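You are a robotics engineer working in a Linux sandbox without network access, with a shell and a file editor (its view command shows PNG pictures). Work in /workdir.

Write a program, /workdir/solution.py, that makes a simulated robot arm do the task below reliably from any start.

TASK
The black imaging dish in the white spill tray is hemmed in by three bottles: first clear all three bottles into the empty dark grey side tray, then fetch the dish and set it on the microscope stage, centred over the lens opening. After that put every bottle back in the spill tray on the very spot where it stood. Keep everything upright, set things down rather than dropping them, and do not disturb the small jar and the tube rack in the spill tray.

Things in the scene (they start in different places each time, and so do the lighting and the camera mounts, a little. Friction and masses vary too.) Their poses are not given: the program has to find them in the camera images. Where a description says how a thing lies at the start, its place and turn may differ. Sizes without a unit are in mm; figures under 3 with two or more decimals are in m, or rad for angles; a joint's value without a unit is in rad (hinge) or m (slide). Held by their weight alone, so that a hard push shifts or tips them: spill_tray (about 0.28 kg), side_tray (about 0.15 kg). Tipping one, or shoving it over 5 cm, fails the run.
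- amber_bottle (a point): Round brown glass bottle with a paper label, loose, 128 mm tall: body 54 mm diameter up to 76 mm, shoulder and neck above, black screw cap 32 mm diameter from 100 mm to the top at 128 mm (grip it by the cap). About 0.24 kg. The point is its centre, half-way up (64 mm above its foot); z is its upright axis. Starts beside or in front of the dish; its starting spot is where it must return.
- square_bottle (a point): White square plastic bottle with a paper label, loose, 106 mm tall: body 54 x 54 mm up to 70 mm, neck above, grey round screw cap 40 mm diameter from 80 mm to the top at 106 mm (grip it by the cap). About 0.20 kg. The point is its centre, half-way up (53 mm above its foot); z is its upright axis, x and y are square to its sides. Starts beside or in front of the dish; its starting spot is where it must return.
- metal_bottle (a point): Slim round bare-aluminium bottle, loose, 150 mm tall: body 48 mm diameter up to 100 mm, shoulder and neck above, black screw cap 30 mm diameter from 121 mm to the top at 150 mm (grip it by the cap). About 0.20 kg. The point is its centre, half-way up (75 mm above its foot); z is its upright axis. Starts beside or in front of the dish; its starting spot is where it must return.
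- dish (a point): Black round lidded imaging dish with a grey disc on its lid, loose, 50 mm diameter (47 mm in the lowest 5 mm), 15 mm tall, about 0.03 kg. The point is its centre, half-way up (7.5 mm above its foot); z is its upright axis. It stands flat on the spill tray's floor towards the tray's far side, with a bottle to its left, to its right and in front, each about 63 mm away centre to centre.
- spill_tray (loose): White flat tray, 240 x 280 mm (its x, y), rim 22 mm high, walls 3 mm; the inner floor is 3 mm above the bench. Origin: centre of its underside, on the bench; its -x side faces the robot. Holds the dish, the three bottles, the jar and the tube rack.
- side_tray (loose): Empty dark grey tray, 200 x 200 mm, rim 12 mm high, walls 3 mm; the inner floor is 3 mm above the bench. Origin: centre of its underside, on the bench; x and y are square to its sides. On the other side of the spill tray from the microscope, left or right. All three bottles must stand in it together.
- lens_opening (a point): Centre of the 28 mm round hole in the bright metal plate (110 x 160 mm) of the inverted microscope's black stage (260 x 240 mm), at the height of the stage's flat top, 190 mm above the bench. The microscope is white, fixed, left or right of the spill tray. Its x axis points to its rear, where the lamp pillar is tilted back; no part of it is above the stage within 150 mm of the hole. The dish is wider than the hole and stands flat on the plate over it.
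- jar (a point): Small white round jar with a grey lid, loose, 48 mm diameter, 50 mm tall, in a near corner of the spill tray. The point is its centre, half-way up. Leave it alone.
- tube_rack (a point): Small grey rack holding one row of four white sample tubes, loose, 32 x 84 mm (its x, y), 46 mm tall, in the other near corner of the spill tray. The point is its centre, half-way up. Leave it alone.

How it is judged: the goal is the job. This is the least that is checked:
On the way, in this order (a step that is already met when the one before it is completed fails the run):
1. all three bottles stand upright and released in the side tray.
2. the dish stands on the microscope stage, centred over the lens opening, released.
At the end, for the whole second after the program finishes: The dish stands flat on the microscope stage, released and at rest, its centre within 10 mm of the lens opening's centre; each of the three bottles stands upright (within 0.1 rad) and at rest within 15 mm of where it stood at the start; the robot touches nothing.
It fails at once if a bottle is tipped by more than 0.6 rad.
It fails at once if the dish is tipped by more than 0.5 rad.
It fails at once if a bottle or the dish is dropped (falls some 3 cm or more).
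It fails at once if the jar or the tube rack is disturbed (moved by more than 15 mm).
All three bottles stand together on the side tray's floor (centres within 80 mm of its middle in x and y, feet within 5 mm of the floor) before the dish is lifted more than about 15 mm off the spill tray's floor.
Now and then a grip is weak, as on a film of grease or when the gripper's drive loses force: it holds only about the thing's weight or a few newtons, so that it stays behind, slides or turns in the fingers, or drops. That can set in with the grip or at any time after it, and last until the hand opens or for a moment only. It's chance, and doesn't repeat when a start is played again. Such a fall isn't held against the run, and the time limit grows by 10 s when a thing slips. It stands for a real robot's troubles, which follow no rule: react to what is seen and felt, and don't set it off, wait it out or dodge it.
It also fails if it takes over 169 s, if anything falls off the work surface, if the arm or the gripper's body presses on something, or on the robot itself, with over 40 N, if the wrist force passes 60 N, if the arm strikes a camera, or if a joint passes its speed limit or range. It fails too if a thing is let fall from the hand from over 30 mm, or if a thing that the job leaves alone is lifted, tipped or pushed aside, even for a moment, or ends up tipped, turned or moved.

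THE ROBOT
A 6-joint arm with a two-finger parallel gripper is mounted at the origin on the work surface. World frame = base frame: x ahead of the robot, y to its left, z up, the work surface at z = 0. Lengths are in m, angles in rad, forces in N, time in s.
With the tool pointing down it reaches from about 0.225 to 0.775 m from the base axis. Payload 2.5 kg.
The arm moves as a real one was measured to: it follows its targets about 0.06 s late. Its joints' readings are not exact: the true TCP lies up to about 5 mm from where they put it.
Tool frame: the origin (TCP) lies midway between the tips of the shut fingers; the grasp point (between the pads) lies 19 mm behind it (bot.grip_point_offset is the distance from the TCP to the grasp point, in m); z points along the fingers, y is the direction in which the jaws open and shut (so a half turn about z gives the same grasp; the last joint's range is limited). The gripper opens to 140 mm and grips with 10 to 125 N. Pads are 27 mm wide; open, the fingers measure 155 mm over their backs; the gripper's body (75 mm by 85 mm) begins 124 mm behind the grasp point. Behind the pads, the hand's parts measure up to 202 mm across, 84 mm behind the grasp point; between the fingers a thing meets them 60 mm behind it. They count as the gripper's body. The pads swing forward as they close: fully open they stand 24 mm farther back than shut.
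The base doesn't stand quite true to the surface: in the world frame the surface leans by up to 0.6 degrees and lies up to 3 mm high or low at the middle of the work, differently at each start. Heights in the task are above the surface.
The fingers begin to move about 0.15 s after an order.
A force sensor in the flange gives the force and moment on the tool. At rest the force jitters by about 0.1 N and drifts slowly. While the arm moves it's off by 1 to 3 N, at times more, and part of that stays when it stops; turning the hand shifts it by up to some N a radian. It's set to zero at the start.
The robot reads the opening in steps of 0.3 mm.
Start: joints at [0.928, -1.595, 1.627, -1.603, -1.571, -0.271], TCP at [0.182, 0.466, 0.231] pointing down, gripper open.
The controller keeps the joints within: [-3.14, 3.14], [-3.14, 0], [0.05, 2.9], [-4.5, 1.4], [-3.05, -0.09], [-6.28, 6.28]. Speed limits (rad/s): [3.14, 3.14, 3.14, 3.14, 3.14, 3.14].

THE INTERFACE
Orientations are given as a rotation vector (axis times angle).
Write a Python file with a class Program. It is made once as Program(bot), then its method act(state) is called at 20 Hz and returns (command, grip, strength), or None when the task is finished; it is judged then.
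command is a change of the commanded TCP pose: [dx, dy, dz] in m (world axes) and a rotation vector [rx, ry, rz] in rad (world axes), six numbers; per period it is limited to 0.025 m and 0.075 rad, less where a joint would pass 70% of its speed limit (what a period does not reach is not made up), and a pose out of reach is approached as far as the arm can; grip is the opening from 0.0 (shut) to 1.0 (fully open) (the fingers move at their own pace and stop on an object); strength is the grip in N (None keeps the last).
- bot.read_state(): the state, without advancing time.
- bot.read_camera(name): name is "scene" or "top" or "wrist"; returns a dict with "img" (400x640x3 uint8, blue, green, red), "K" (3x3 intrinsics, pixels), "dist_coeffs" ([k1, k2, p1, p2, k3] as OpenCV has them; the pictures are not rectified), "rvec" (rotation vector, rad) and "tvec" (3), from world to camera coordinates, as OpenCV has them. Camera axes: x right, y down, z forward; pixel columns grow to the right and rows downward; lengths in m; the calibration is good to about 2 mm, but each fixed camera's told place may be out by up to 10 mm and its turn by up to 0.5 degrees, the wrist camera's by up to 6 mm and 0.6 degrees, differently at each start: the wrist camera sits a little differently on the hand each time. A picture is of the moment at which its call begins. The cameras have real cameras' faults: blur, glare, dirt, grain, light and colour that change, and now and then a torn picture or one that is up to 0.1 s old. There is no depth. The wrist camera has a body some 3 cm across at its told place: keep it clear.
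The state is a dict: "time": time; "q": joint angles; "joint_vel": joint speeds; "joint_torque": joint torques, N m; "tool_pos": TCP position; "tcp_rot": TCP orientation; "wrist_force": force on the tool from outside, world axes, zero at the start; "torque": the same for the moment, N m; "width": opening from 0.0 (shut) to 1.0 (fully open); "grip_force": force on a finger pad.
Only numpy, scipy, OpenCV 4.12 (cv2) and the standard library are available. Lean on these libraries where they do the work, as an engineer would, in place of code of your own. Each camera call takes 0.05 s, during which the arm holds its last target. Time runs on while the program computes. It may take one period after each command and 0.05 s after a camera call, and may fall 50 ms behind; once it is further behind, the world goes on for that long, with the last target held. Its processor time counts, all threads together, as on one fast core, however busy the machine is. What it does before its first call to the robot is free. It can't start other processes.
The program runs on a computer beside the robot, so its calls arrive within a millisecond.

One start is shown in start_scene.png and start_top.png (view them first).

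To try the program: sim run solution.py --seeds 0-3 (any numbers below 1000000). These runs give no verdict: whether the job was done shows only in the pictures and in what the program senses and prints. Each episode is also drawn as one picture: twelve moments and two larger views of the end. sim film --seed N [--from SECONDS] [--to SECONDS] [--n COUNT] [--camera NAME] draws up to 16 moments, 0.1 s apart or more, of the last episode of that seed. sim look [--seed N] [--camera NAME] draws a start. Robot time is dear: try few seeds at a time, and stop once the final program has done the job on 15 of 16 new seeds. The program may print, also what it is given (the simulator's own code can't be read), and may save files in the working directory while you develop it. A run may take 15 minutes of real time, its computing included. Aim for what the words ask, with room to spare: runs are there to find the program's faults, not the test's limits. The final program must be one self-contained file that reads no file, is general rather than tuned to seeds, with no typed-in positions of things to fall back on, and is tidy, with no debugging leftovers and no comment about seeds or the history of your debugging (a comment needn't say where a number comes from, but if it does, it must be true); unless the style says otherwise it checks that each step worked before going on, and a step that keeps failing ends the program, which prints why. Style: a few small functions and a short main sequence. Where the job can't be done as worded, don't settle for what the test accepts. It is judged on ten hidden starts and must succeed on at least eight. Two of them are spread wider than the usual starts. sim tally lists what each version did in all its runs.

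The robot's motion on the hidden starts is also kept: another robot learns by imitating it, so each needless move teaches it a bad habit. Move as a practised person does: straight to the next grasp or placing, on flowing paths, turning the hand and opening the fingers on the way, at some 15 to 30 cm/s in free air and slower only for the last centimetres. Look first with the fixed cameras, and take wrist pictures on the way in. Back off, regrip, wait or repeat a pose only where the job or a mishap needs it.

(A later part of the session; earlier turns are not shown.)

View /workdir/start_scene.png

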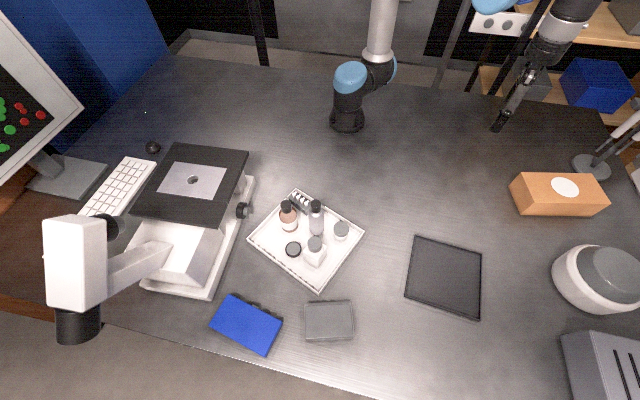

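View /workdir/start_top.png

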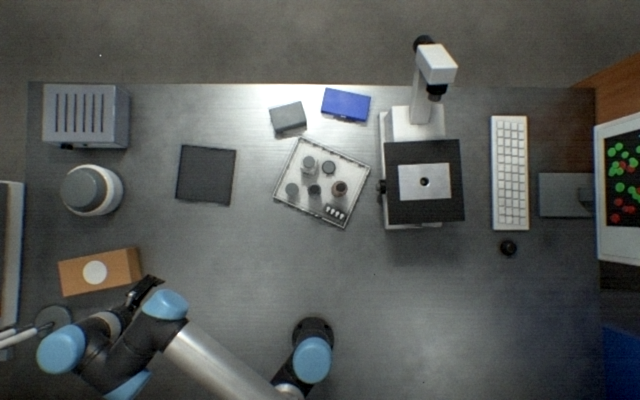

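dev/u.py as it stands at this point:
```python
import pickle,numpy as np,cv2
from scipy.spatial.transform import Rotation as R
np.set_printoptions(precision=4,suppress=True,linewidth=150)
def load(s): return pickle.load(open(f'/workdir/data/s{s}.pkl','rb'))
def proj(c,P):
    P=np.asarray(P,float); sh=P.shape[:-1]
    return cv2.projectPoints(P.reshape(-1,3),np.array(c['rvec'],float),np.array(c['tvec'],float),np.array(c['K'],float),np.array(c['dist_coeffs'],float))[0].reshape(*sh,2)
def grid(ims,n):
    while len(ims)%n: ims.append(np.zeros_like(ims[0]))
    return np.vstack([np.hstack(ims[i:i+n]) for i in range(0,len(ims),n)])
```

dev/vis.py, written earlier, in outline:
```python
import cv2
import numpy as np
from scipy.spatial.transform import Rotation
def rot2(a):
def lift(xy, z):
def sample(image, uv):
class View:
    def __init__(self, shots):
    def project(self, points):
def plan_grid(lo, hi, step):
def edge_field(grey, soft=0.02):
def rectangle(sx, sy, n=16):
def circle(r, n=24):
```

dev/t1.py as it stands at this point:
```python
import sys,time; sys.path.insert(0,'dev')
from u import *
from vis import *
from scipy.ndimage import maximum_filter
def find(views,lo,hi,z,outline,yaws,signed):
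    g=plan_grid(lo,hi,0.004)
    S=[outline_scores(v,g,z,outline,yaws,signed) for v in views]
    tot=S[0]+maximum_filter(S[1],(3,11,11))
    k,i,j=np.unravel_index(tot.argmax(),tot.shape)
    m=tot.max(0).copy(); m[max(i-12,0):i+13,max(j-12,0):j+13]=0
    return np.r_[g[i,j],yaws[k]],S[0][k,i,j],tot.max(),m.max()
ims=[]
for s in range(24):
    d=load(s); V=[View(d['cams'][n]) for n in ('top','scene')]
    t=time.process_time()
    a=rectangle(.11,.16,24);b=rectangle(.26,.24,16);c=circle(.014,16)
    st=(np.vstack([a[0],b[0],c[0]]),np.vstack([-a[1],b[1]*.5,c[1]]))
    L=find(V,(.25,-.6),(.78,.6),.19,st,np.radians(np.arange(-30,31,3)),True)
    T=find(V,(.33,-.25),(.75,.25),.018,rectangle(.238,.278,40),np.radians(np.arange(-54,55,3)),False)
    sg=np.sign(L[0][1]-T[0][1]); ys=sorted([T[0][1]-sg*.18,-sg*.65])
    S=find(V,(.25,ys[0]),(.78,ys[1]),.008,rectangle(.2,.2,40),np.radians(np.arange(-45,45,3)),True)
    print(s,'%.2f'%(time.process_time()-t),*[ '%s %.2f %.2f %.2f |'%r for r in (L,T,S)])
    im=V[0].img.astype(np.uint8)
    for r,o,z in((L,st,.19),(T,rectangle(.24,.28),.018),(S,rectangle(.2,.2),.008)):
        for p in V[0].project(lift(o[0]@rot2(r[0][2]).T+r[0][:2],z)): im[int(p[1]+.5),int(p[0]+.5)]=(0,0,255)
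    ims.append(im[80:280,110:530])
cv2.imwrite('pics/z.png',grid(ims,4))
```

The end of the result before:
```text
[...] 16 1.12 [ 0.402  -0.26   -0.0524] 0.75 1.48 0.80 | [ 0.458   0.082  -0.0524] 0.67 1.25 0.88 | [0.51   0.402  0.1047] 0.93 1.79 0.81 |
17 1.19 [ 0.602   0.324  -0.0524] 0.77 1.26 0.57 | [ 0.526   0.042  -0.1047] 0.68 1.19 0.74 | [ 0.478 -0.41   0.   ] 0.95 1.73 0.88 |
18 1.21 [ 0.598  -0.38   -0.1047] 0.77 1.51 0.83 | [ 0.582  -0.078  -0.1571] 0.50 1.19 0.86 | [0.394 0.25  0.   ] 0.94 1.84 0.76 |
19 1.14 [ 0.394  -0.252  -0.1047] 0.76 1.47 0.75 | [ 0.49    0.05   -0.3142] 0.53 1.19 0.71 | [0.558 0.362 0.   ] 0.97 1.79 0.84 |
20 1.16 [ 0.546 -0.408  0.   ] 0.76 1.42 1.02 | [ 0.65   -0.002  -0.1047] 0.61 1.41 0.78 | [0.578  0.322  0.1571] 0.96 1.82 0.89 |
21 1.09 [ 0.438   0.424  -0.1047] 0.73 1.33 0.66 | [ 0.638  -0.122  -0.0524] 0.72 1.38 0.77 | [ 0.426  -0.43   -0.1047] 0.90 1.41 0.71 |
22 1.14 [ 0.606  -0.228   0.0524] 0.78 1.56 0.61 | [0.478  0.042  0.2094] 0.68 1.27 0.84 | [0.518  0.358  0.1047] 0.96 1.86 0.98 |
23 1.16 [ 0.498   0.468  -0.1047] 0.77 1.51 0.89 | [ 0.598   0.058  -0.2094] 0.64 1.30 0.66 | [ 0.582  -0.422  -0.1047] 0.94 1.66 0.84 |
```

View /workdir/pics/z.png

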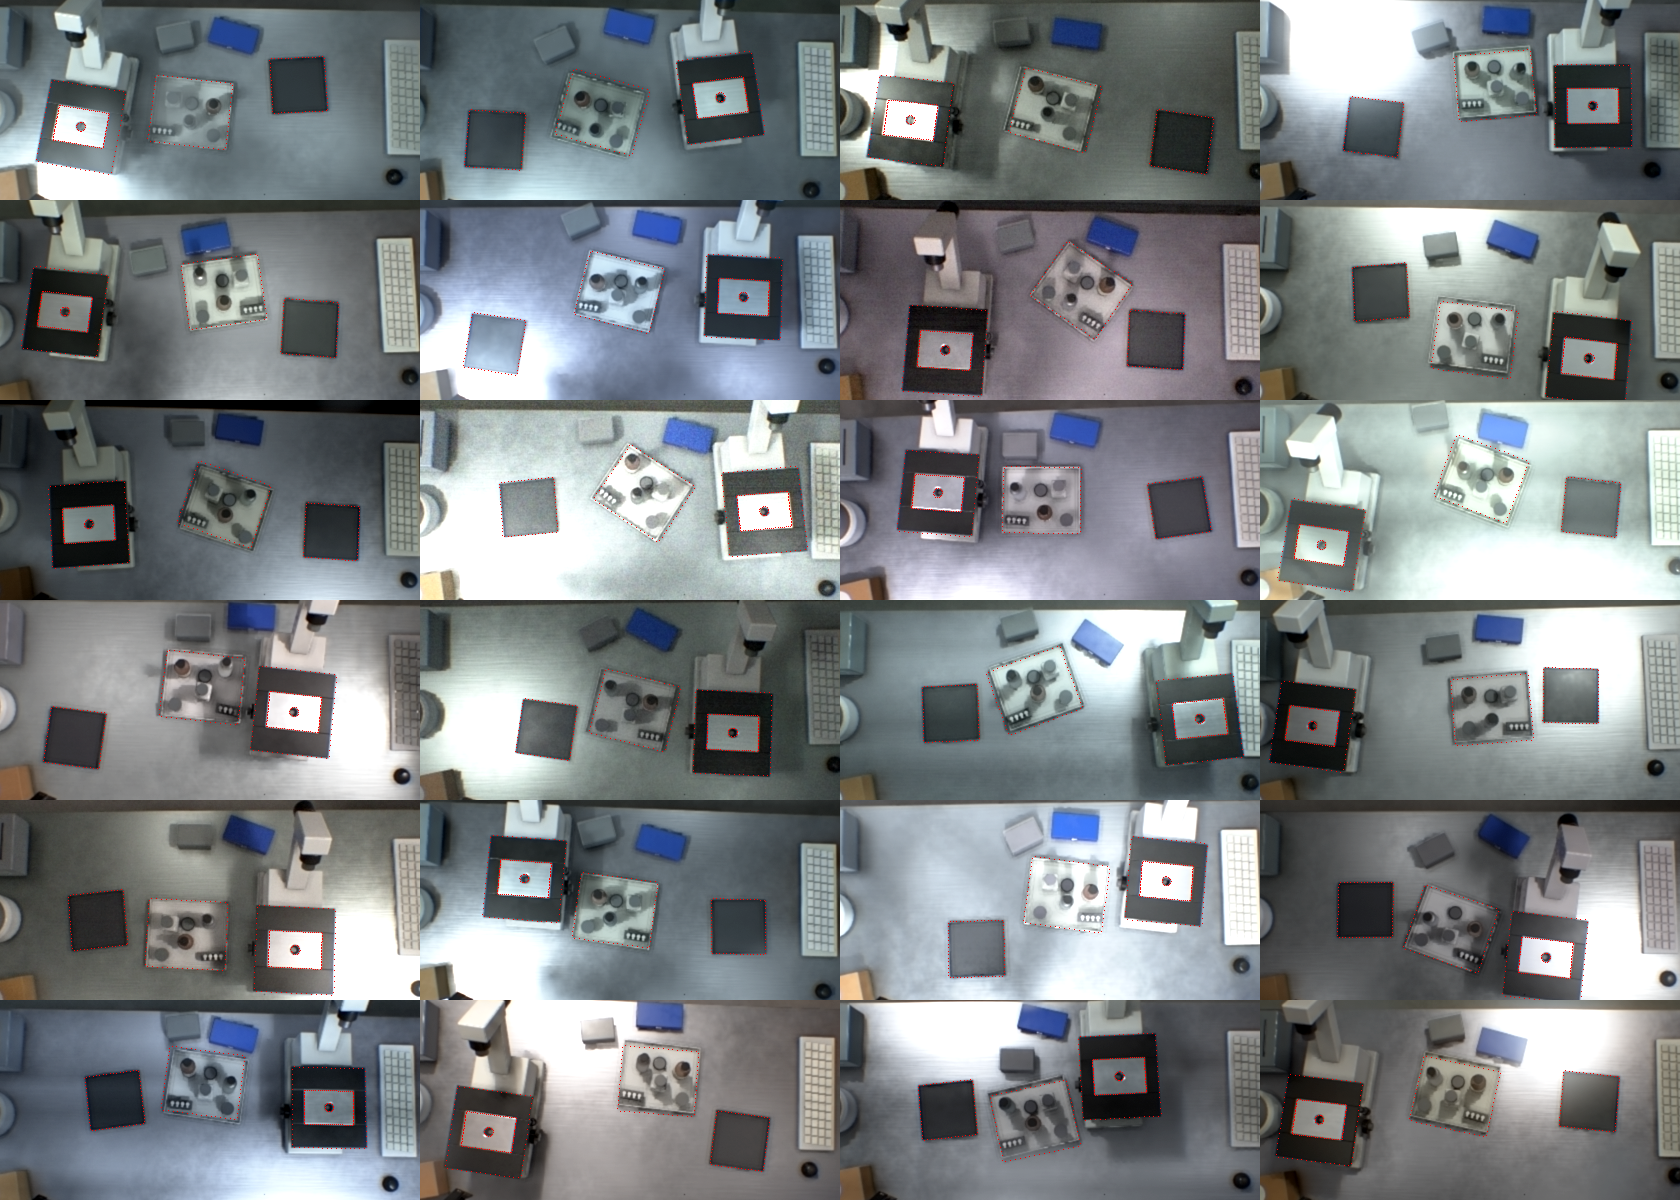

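```bash
cd /workdir; cat >> dev/vis.py <<'E'

def silhouette(eye, xy, r, z0, z1, n=10):
    """Closed outline of upright cylinders at xy as seen from eye, anticlockwise."""
    to_eye = eye[:2] - xy
    half = np.arccos(np.minimum(r / np.hypot(to_eye[..., :1], to_eye[..., 1:]), 0.999))
    t, s = np.linspace(-1, 1, n + 1), np.linspace(0, 1, n // 3 + 1)[1:]
    a = np.concatenate([half * t, half + 0 * s, np.pi + (np.pi - half) * t[1:], -half + 0 * s], -1)
    a = a + np.arctan2(to_eye[..., 1:], to_eye[..., :1])
    z = z0 + (z1 - z0) * np.r_[0 * t, s, 0 * t[1:] + 1, 1 - s]
    return lift(xy[..., None, :] + r * np.stack([np.cos(a), np.sin(a)], -1), z)

def segments(view, line):
    uv = view.project(line)
    d = np.diff(uv, axis=-2)
    length = np.linalg.norm(d, axis=-1) + 1e-9
    return uv[..., :-1, :] + d / 2, np.stack([-d[..., 1], d[..., 0]], -1) / length[..., None], length

def edge_score(view, line, signed=True):
    mid, normal, length = segments(view, line)
    e = (sample(view.edges, mid) * normal).sum(-1)
    return ((e if signed else e*e) * length).sum(-1) / length.sum(-1)
E
cat > dev/t2.py <<'E'
import sys,time; sys.path.insert(0,'dev')
from u import *
from vis import *
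from scipy.ndimage import maximum_filter
F=.003
caps=dict(amber=(.016,.1,.128),square=(.02,.08,.106),metal=(.015,.121,.15),dish=(.025,.002,.015),jar=(.024,.04,.05))
def best(S,g,yaws):
    k,i,j=np.unravel_index(S.argmax(),S.shape); return np.r_[g[i,j],yaws[k]]
ims=[]
for s in map(int,sys.argv[1:]):
    d=load(s); V=[View(d['cams'][n]) for n in ('top','scene')]
    for v in V: v.edges=edge_field(v.grey,.04)
    g=plan_grid((.33,-.25),(.75,.25),.004); yaws=np.radians(np.arange(-54,55,3))
    S=[outline_scores(v,g,.018,rectangle(.238,.278,40),yaws,False) for v in V]
    T=[best(S[0]+maximum_filter(S[1],(3,11,11)),g,yaws),best(S[1]+maximum_filter(S[0],(3,11,11)),g,yaws)]
    loc=plan_grid((-.1,-.12),(.1,.12),.003)
    row=[]
    t=time.process_time()
    for n,(r,z0,z1) in caps.items():
        M=[edge_score(v,silhouette(v.eye,loc@rot2(T[0][2]).T+tt[:2],r,z0+F,z1+F)) for v,tt in zip(V,T)]
        m=np.dstack([M[0],M[1],M[1]*0]).clip(0,1)**2*400
        row.append(cv2.resize(m.clip(0,255).astype(np.uint8)[...,[2,0,1]],None,fx=3,fy=3,interpolation=0))
    print(s,T[1]-T[0],time.process_time()-t)
    for v,tt in zip(V,T):
        row.append(cv2.resize(sample(v.img,v.project(lift(loc@rot2(T[0][2]).T+tt[:2],.1))).astype(np.uint8),None,fx=3,fy=3))
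    ims.append(np.hstack(row))
cv2.imwrite('pics/z.png',np.vstack(ims))
E
python3 dev/t2.py 0 1 6 9 12 15
```

View /workdir/pics/z.png

```text
0 [-0.008 -0.008  0.   ] 0.49312593400000004
1 [0.004  0.012  0.0524] 0.4561987980000004
6 [ 0.      0.     -0.0524] 0.3938203620000005
9 [-0.008  0.008  0.   ] 0.39715014400000026
12 [ 0.016  -0.016   0.0524] 0.43508962300000054
15 [0.008 0.008 0.   ] 0.4218824680000006
```

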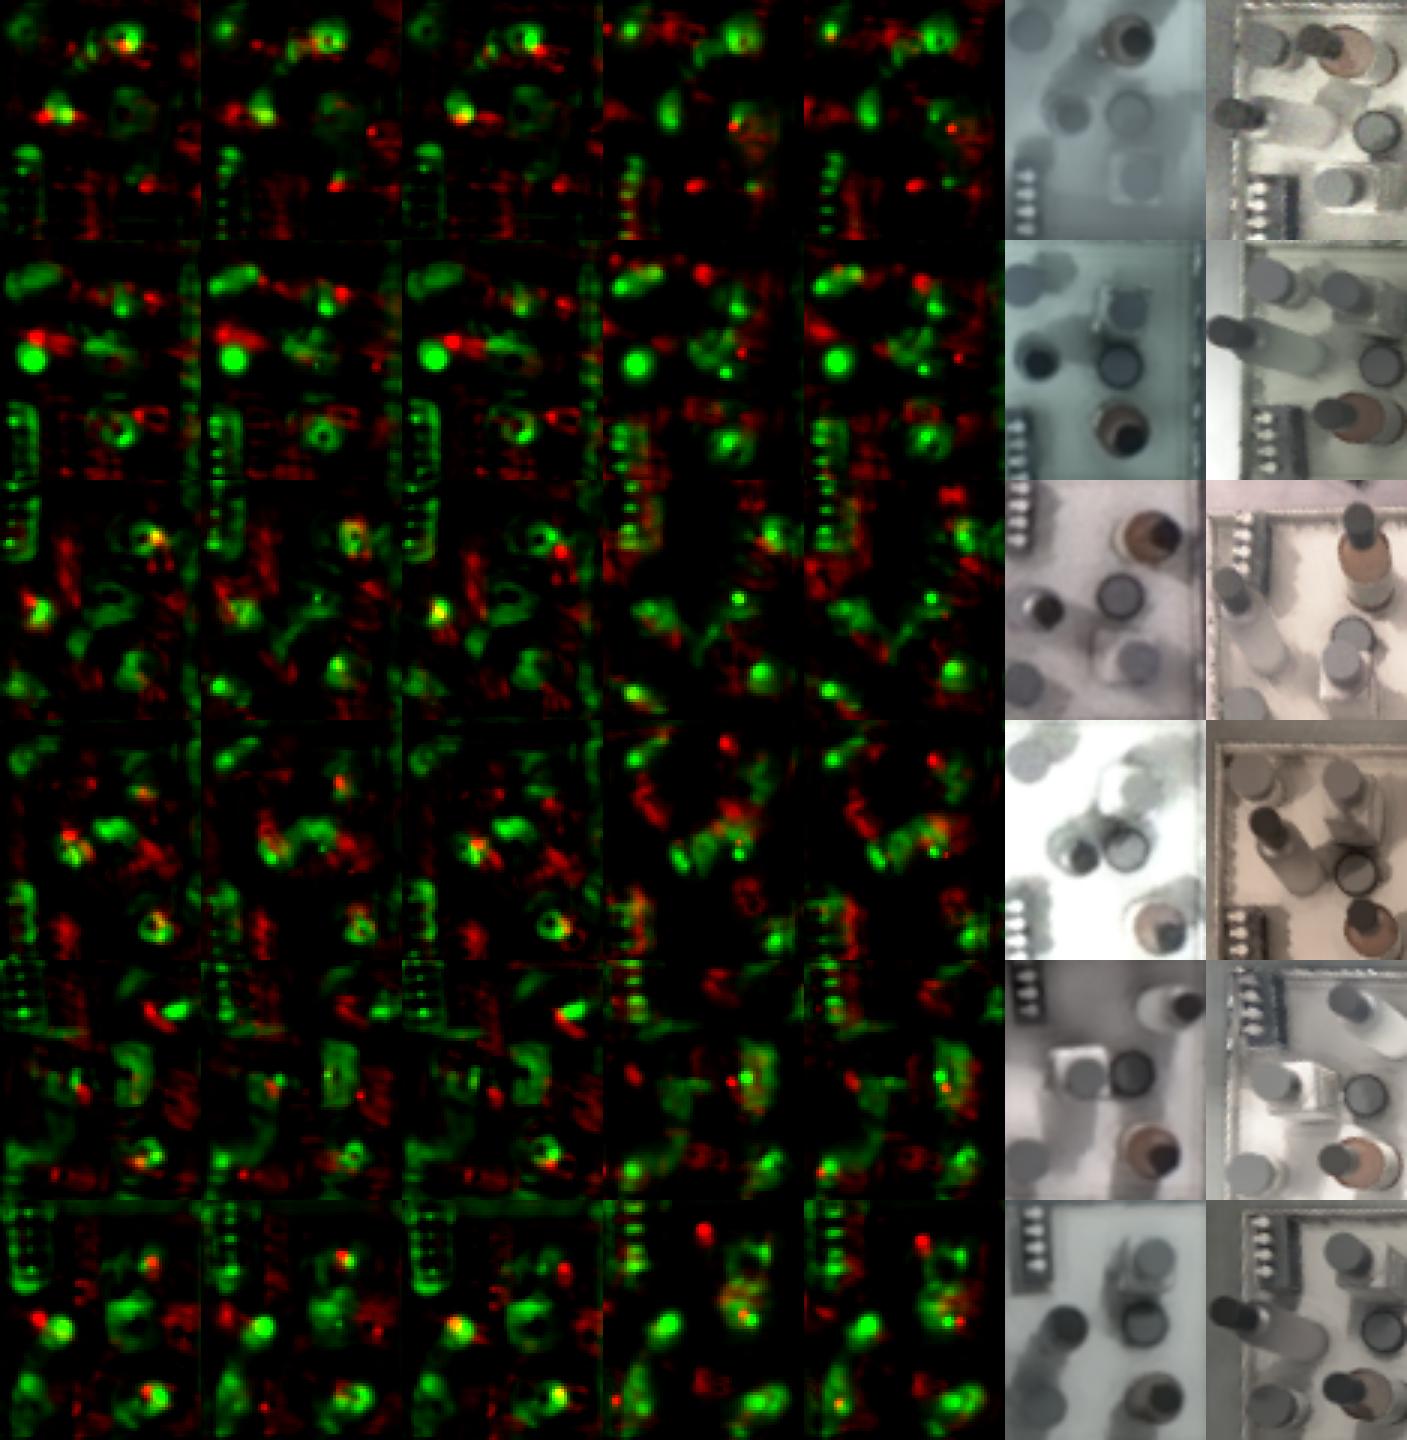

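```bash
cd /workdir; cat > dev/t3.py <<'E'
import sys,time,itertools; sys.path.insert(0,'dev')
from u import *
from vis import *
from scipy.ndimage import maximum_filter
F=.003
caps=dict(amber=(.016,.1,.128),square=(.02,.08,.106),metal=(.015,.121,.15))
bodies=dict(amber=(.027,.0,.08),metal=(.024,0,.104))
def edge_score(view, line, signed=True):
    mid, normal, length = segments(view, line)
    g=sample(view.edges, mid)
    e = (g * normal).sum(-1)
    e = e**3/((g*g).sum(-1)+1e-6)
    return ((e if signed else abs(e)) * length).sum(-1) / length.sum(-1)
def best(S,g,yaws):
    k,i,j=np.unravel_index(S.argmax(),S.shape); return np.r_[g[i,j],yaws[k]]
def dish_score(v,xy):
    return .6*edge_score(v,silhouette(v.eye,xy,.025,F+.003,F+.015))-.4*edge_score(v,silhouette(v.eye,xy,.019,F+.015,F+.015))
def bottle_score(v,n,xy):
    r,z0,z1=caps[n]
    s=edge_score(v,silhouette(v.eye,xy,r,z0+F,z1+F))
    return s
def red(v,xy):
    c=sample(v.img,v.project(lift(xy+circle(.021,12)[0],.085)))+10
    c=np.log(c); 
    return (c[:,2]-c[:,1]).mean()
ims=[]
for s in map(int,sys.argv[1:]):
    d=load(s); V=[View(d['cams'][n]) for n in ('top','scene')]
    for v in V: v.edges=edge_field(v.grey,.025)
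    g=plan_grid((.33,-.25),(.75,.25),.004); yaws=np.radians(np.arange(-54,55,3))
    S=[outline_scores(v,g,.018,rectangle(.238,.278,40),yaws,False) for v in V]
    T=[best(S[0]+maximum_filter(S[1],(3,11,11)),g,yaws),best(S[1]+maximum_filter(S[0],(3,11,11)),g,yaws)]
    t=time.process_time()
    Rm=rot2((T[0][2]+T[1][2])/2)
    loc=plan_grid((-.02,-.055),(.09,.055),.002)
    D=[dish_score(v,loc@Rm.T+tt[:2]) for v,tt in zip(V,T)]
    dl=[loc.reshape(-1,2)[(D[k]+maximum_filter(D[1-k],13)).argmax()] for k in (0,1)]
    dish=[l@Rm.T+tt[:2] for l,tt in zip(dl,T)]
    slot=plan_grid((.048,-.045),(.115,.045),.0025)
    sc=np.zeros((3,3));ps=np.zeros((3,3,2));rd=np.zeros((3,3))
    for j,a in enumerate((np.pi/2,np.pi,-np.pi/2)):
        loc=slot@rot2(a).T
        for i,n in enumerate(caps):
            M=[bottle_score(v,n,loc@Rm.T+dd) for v,dd in zip(V,dish)]
            tot=maximum_filter(M[0],3)+M[1]+M[0]*.01
            sc[i,j]=tot.max(); ps[i,j]=loc.reshape(-1,2)[tot.argmax()]
            rd[i,j]=sum(red(v,ps[i,j]@Rm.T+dd) for v,dd in zip(V,dish))/2
    sc[0]+=3*(rd[0]-rd[0].min())
    P=sorted(((sc[range(3),p].sum(),p) for p in itertools.permutations(range(3))),reverse=True)
    p=P[0][1]
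    print(s,'%.2f'%(time.process_time()-t),dl[0],dl[1]-dl[0],'%.2f %.2f'%(D[0].max(),D[1].max()),p,'margin %.2f'%(P[0][0]-P[1][0]),sc[range(3),p].round(2),(rd[0]-rd[0].min()).round(2),(ps[range(3),p]*1000).round().ravel())
    for v,dd in zip(V,dish):
        u,w=v.project(lift(dd,.04)).astype(int)
        im=cv2.resize(v.img[w-45:w+45,u-50:u+50].astype(np.uint8),None,fx=2.4,fy=2.4,interpolation=cv2.INTER_CUBIC)
        L=[(silhouette(v.eye,dd,.025,F,F+.015),(0,255,0))]+[(silhouette(v.eye,dd+ps[i,p[i]]@Rm.T,c[0],c[1]+F,c[2]+F),col) for i,(c,col) in enumerate(zip(caps.values(),((0,0,255),(0,255,255),(255,100,0))))]
        for l,col in L: cv2.polylines(im,[np.int32(((v.project(l)-(u-50,w-45)+.5)*2.4-.5)*8)],False,col,1,cv2.LINE_AA,3)
        ims.append(im)
cv2.imwrite('pics/z.png',grid(ims,8))
E
python3 dev/t3.py $(seq 0 23)
```

View /workdir/pics/z.png

```text
0 0.28 [ 0.032 -0.001] [-0.002  0.006] 0.59 0.82 (2, 0, 1) margin 0.65 [1.94 1.44 1.73] [0.   0.   0.06] [ -5. -81.   2.  61. -73.  -8.]
1 0.31 [0.024 0.005] [ 0.012 -0.012] 0.73 0.75 (0, 2, 1) margin 0.81 [1.73 1.62 1.86] [0.13 0.   0.03] [  2.  61.   3. -61. -88. -10.]
2 0.32 [0.038 0.017] [ 0.    -0.006] 0.72 0.75 (0, 2, 1) margin 0.77 [1.99 1.75 1.85] [0.13 0.   0.01] [ 25.  63.   0. -63. -63.  -3.]
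3 0.31 [ 0.066 -0.003] [-0.012  0.002] 0.71 0.94 (0, 1, 2) margin 0.54 [2.03 1.58 1.72] [0.09 0.01 0.  ] [-13.  81. -81.   5. -32. -76.]
4 0.31 [ 0.04  -0.005] [0.006 0.   ] 0.55 0.90 (1, 2, 0) margin 0.42 [1.92 1.78 1.73] [0.02 0.06 0.  ] [-86.  10.  -5. -63.  20.  78.]
5 0.29 [0.038 0.003] [-0.002  0.   ] 0.79 0.77 (0, 1, 2) margin 0.27 [1.63 1.48 1.67] [0.09 0.01 0.  ] [-33.  78. -61.  -3.  -2. -76.]
6 0.29 [ 0.032 -0.001] [0.004 0.002] 0.79 0.47 (2, 0, 1) margin 1.08 [2.02 1.32 1.72] [0.   0.   0.12] [ 20. -63.  -0.  66. -98.  10.]
7 0.30 [0.072 0.011] [-0.008 -0.01 ] 0.63 0.90 (0, 1, 2) margin 0.95 [2.16 1.41 1.82] [0.1 0.  0. ] [-20.  66. -83.  -0.   0. -81.]
8 0.30 [ 0.022 -0.009] [0.012 0.01 ] 0.64 0.54 (1, 0, 2) margin 0.63 [2.13 1.2  1.66] [0.04 0.14 0.  ] [-63.  -3.   5.  71.  25. -56.]
9 0.29 [0.032 0.013] [ 0.002 -0.012] 0.60 0.68 (0, 2, 1) margin 0.45 [1.68 1.31 1.65] [0.08 0.01 0.  ] [ 27.  83.   3. -61. -61.   2.]
10 0.29 [0.034 0.003] [ 0.    -0.012] 0.72 0.93 (1, 2, 0) margin 0.23 [2.03 1.72 1.41] [0.   0.14 0.01] [-86. -20.   3. -66.  -3.  76.]
11 0.26 [ 0.022 -0.013] [0.012 0.012] 0.59 0.79 (2, 1, 0) margin 0.68 [1.88 1.25 1.65] [0.01 0.   0.11] [ 13. -63. -61.   2. -23.  83.]
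12 0.28 [ 0.04  -0.005] [-0.012  0.006] 0.64 0.86 (0, 1, 2) margin 0.77 [1.95 1.33 1.75] [0.13 0.   0.  ] [ 12.  78. -61.   2.  28. -66.]
13 0.28 [0.034 0.017] [ 0.    -0.008] 0.70 0.79 (2, 1, 0) margin 0.79 [2.12 1.32 1.87] [0.   0.01 0.13] [  3. -63. -58.  -5.  17.  81.]
14 0.27 [ 0.046 -0.013] [-0.01  -0.002] 0.61 0.88 (1, 2, 0) margin 0.43 [1.78 1.71 1.74] [0.  0.1 0. ] [-68.   2.   0. -63.   5.  66.]
15 0.31 [ 0.048 -0.001] [-0.008 -0.006] 0.65 0.83 (0, 2, 1) margin 0.74 [1.89 1.69 1.86] [0.05 0.   0.  ] [  5.  76.   0. -61. -88.  10.]
16 0.31 [ 0.036 -0.001] [0.004 0.002] 0.65 0.77 (1, 0, 2) margin 0.87 [2.16 1.7  1.48] [0.01 0.13 0.  ] [-63.  -0.  -0.  63.   8. -71.]
17 0.31 [0.034 0.001] [-0.004  0.01 ] 0.69 0.78 (0, 2, 1) margin 0.95 [2.13 1.73 1.89] [0.11 0.   0.02] [ -0.  58.   0. -66. -71.  10.]
18 0.31 [0.032 0.003] [ 0.002 -0.008] 0.60 0.71 (2, 0, 1) margin 0.67 [1.78 1.37 1.58] [0.02 0.   0.1 ] [-20. -83.   2.  63. -63.  -3.]
19 0.32 [0.058 0.005] [0.006 0.008] 0.57 0.87 (2, 1, 0) margin 0.12 [1.7 1.4 0.7] [0.   0.01 0.11] [-37. -86. -86. -10. -43.  73.]
20 0.27 [ 0.04  -0.019] [0.008 0.012] 0.66 0.81 (0, 1, 2) margin 0.81 [1.97 1.61 1.52] [0.14 0.02 0.  ] [ -0.  81. -78.   7. -42. -73.]
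21 0.29 [0.062 0.003] [-0.012  0.   ] 0.70 0.94 (2, 1, 0) margin 0.55 [1.84 1.61 1.71] [0.01 0.   0.1 ] [-22. -78. -76.  -3. -15.  61.]
22 0.30 [0.046 0.001] [-0.012 -0.002] 0.56 0.85 (1, 2, 0) margin 1.01 [2.1  1.63 1.89] [0.   0.15 0.03] [-61.   2.  -2. -66.  20.  76.]
23 0.32 [ 0.048 -0.001] [-0.012 -0.006] 0.71 0.95 (2, 1, 0) margin 0.66 [1.6  1.59 1.92] [0.01 0.   0.09] [  0. -71. -66.   2.  -8.  78.]
```

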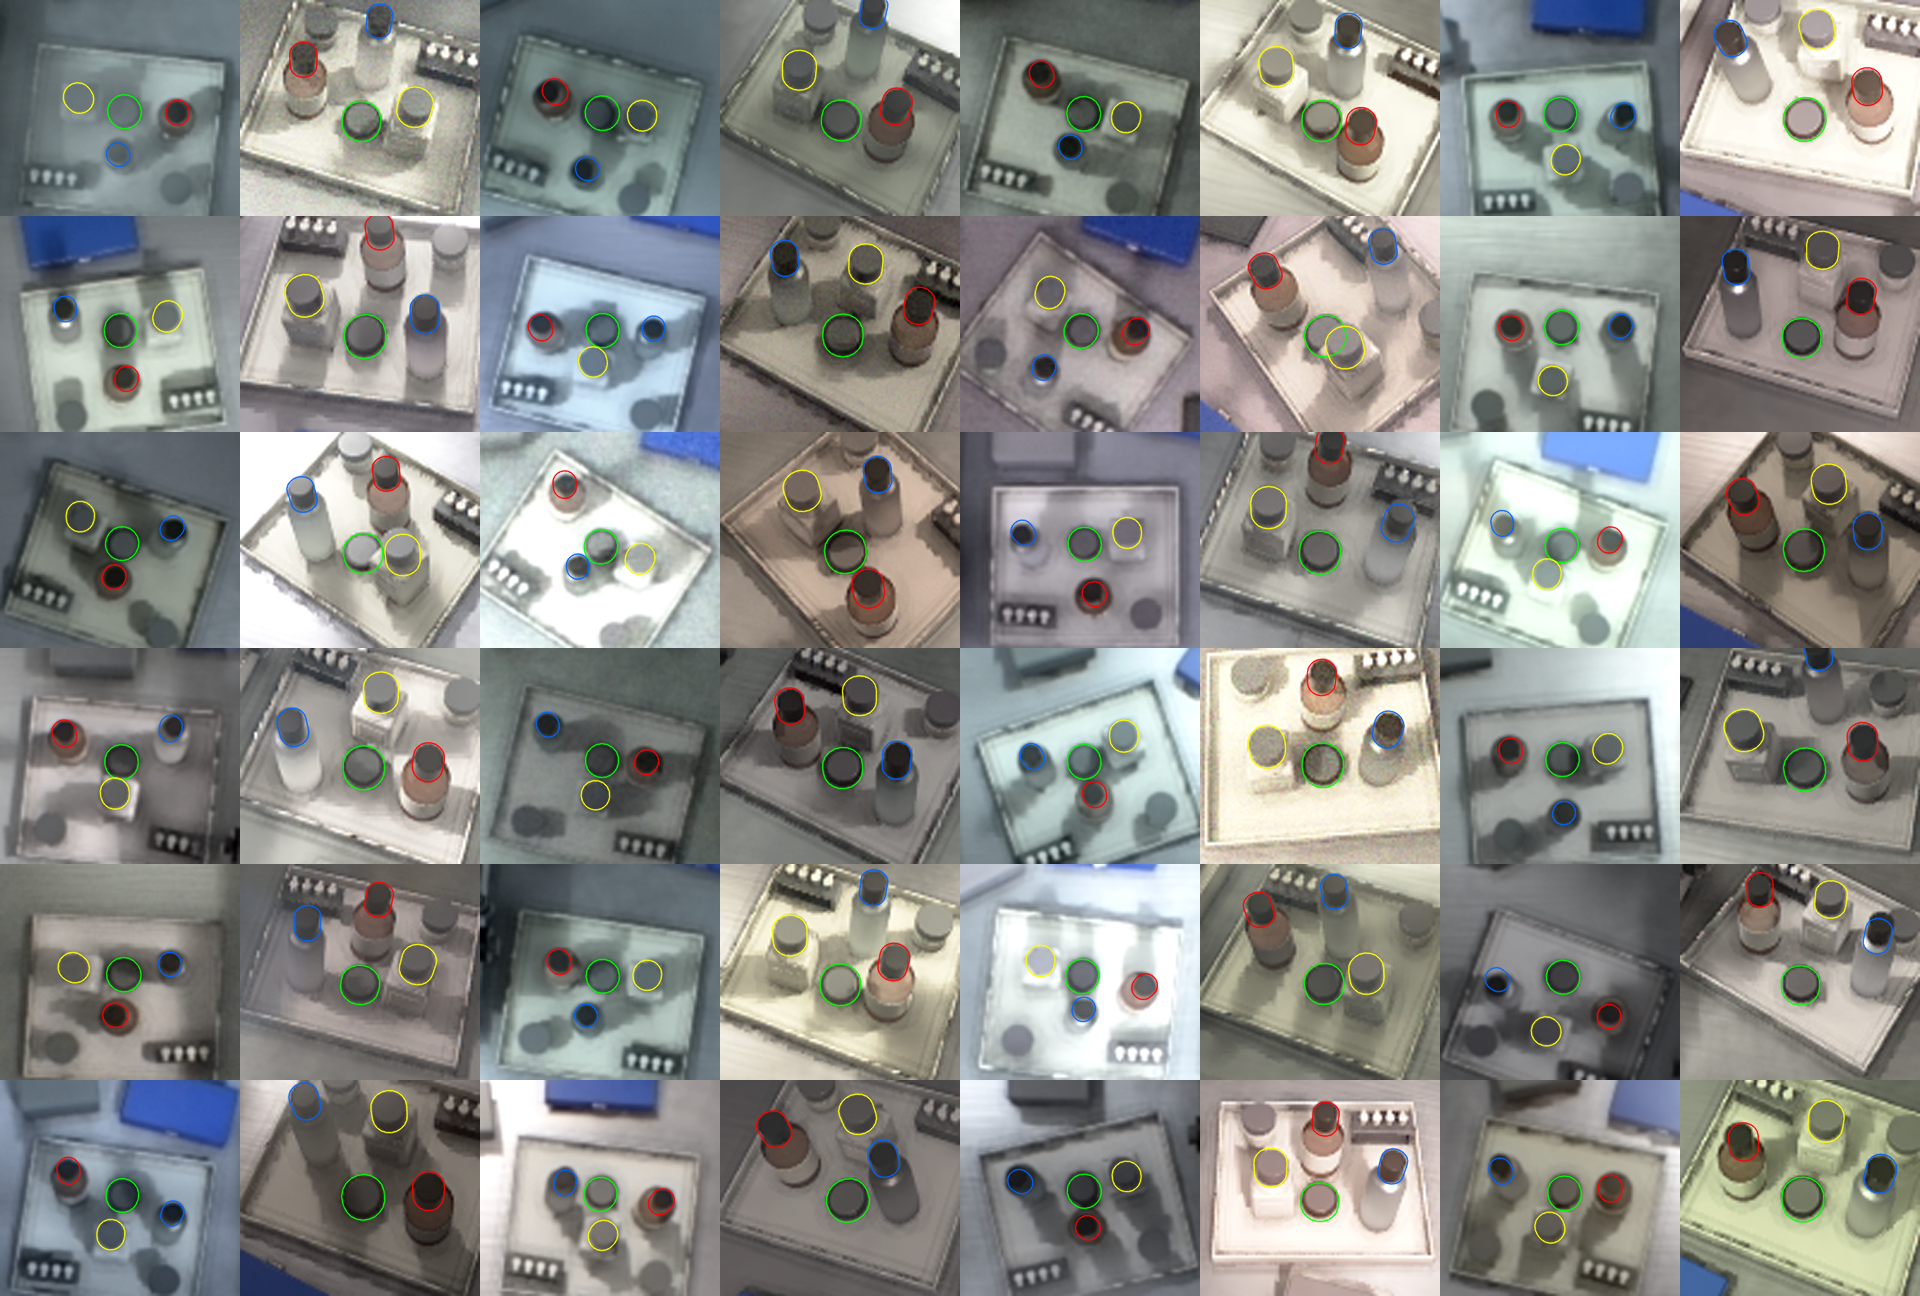

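```bash
cd /workdir; cat > dev/t4.py <<'E'
import sys,time,itertools; sys.path.insert(0,'dev')
from u import *
from vis import *
from scipy.optimize import minimize
def edges(v,soft):
    g=cv2.GaussianBlur(cv2.cvtColor(v.img,cv2.COLOR_BGR2GRAY),(0,0),.8)
    d=np.dstack([cv2.Sobel(g,5,1,0),cv2.Sobel(g,5,0,1)])/8/(cv2.blur(g,(9,9))+25)[...,None]
    return d/np.sqrt((d*d).sum(-1,keepdims=True)+soft**2)
def edge_score(view, line):
    mid, normal, length = segments(view, line)
    g=sample(view.edges, mid)
    e = (g * normal).sum(-1)
    e = e**3/((g*g).sum(-1)+1e-6)
    return (e * length).sum(-1) / length.sum(-1)
def dens(c,n=6):
    c=np.array(c); t=np.linspace(0,len(c)-1,(len(c)-1)*n+1)
    return np.stack([np.interp(t,np.arange(len(c)),c[:,k]) for k in range(3)],-1)
def pads(h,z,w=.0135,th=.0075):
    a=dens([(-w,h,z-.03),(-w,h,z),(w,h,z),(w,h+th,z),(w,h+th,z-.03)])
    return [a[::-1],(a*(1,-1,1))]
ims=[];res=[]
for s in range(24):
    d=load(s); v=View(d['cams']['wrist']); v.edges=edges(v,.06)
    Rt=Rotation.from_rotvec(d['state']['tcp_rot']).as_matrix(); p=d['state']['tool_pos']
    P=pads(.07,-.024)
    def sc(t): return sum(edge_score(v,(l+t[...,None,:])@Rt.T+p) for l in P)/2
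    g=np.stack(np.meshgrid(*[np.arange(-.009,.0091,.00075)]*2,np.arange(-.008,.0081,.002)),-1).reshape(-1,3)
    S=sc(g); t=g[S.argmax()]
    r=minimize(lambda x:-sc(t+x*.001),np.zeros(3),method='Nelder-Mead',options=dict(initial_simplex=np.vstack([np.zeros(3),np.eye(3)*.7]),xatol=.05,fatol=1e-3))
    t=t+r.x*.001; res.append(t)
    print(s,t*1000,-r.fun,S.min())
    im=cv2.resize(v.img[210:300,110:450].astype(np.uint8),None,fx=2,fy=2)
    for l in P: cv2.polylines(im,[np.int32(((v.project((l+t)@Rt.T+p)-(110,210)+.5)*2-.5)*8)],False,(0,0,255),1,cv2.LINE_AA,3)
    ims.append(im)
print(np.mean(res,0)*1000,np.std(res,0)*1000)
cv2.imwrite('pics/z.png',grid(ims,3))
E
python3 dev/t4.py
```

View /workdir/pics/z.png

```text
0 [-3.5737  2.1852 -3.8013] 0.7301925021433483 -0.04778125330881726
1 [-2.6071 -3.3711 -2.6894] 0.8450983621378617 -0.04590447120527512
2 [-5.4706  1.8107  0.0742] 0.5966346812629735 -0.027421592940009742
3 [ 0.434   0.2813 -5.2631] 0.6828942511005947 -0.05171757808236691
4 [0.9318 0.5648 2.9829] 0.7222633311254558 -0.04949377962622227
5 [3.5977 2.3497 0.3167] 0.6600599204499324 -0.09658910548968953
6 [-0.6782  2.4422 -6.9333] 0.7436329596660278 -0.10931414647170921
7 [-0.7508 -0.7005 -3.257 ] 0.7860741745231827 -0.030974417654272404
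8 [-1.4628 -1.5137 -2.7395] 0.8073118455109627 -0.03850717098545725
9 [ 0.1864  3.0907 -3.0303] 0.7423528776272061 -0.05281491916994707
10 [-3.2737 -3.2814  1.1406] 0.8727369745871565 -0.01733245484838498
11 [-4.5592  2.7027  0.2453] 0.7954806283244109 -0.09176187249248415
12 [ 1.8488 -0.2705 -6.1418] 0.8590463869341314 -0.1120716358505682
13 [ 0.0103  3.7405 -3.8152] 0.740183226746967 -0.023114109157336537
14 [-2.4653  1.6248 -3.2554] 0.7906522065230018 -0.04558321641896802
15 [ 0.2774 -5.1486 -5.8147] 0.8402225018459146 -0.0815260664087059
16 [-3.3542 -0.1518 -4.3026] 0.7971404329617648 -0.03393250218394076
17 [ 3.3366 -0.3119 -6.1171] 0.6524985311605127 -0.04869269113380393
18 [-2.9954  1.3885 -6.0227] 0.6624203844420622 -0.011567850337836253
19 [-0.7714 -2.908  -1.8217] 0.7562419291589871 -0.0780145107440194
20 [-0.2915  0.8229 -4.6845] 0.842358267443608 -0.1004514204597517
21 [ 1.9766  1.4725 -4.8969] 0.632362756743003 -0.0584640547477019
22 [-2.0431  1.6379  0.3255] 0.8120908869457535 -0.03779897337432879
23 [-1.9029  1.1055 -6.5969] 0.7854335940810412 -0.0629595748094139
[-0.9833  0.3984 -3.1708] [2.3121 2.2208 2.7048]
```

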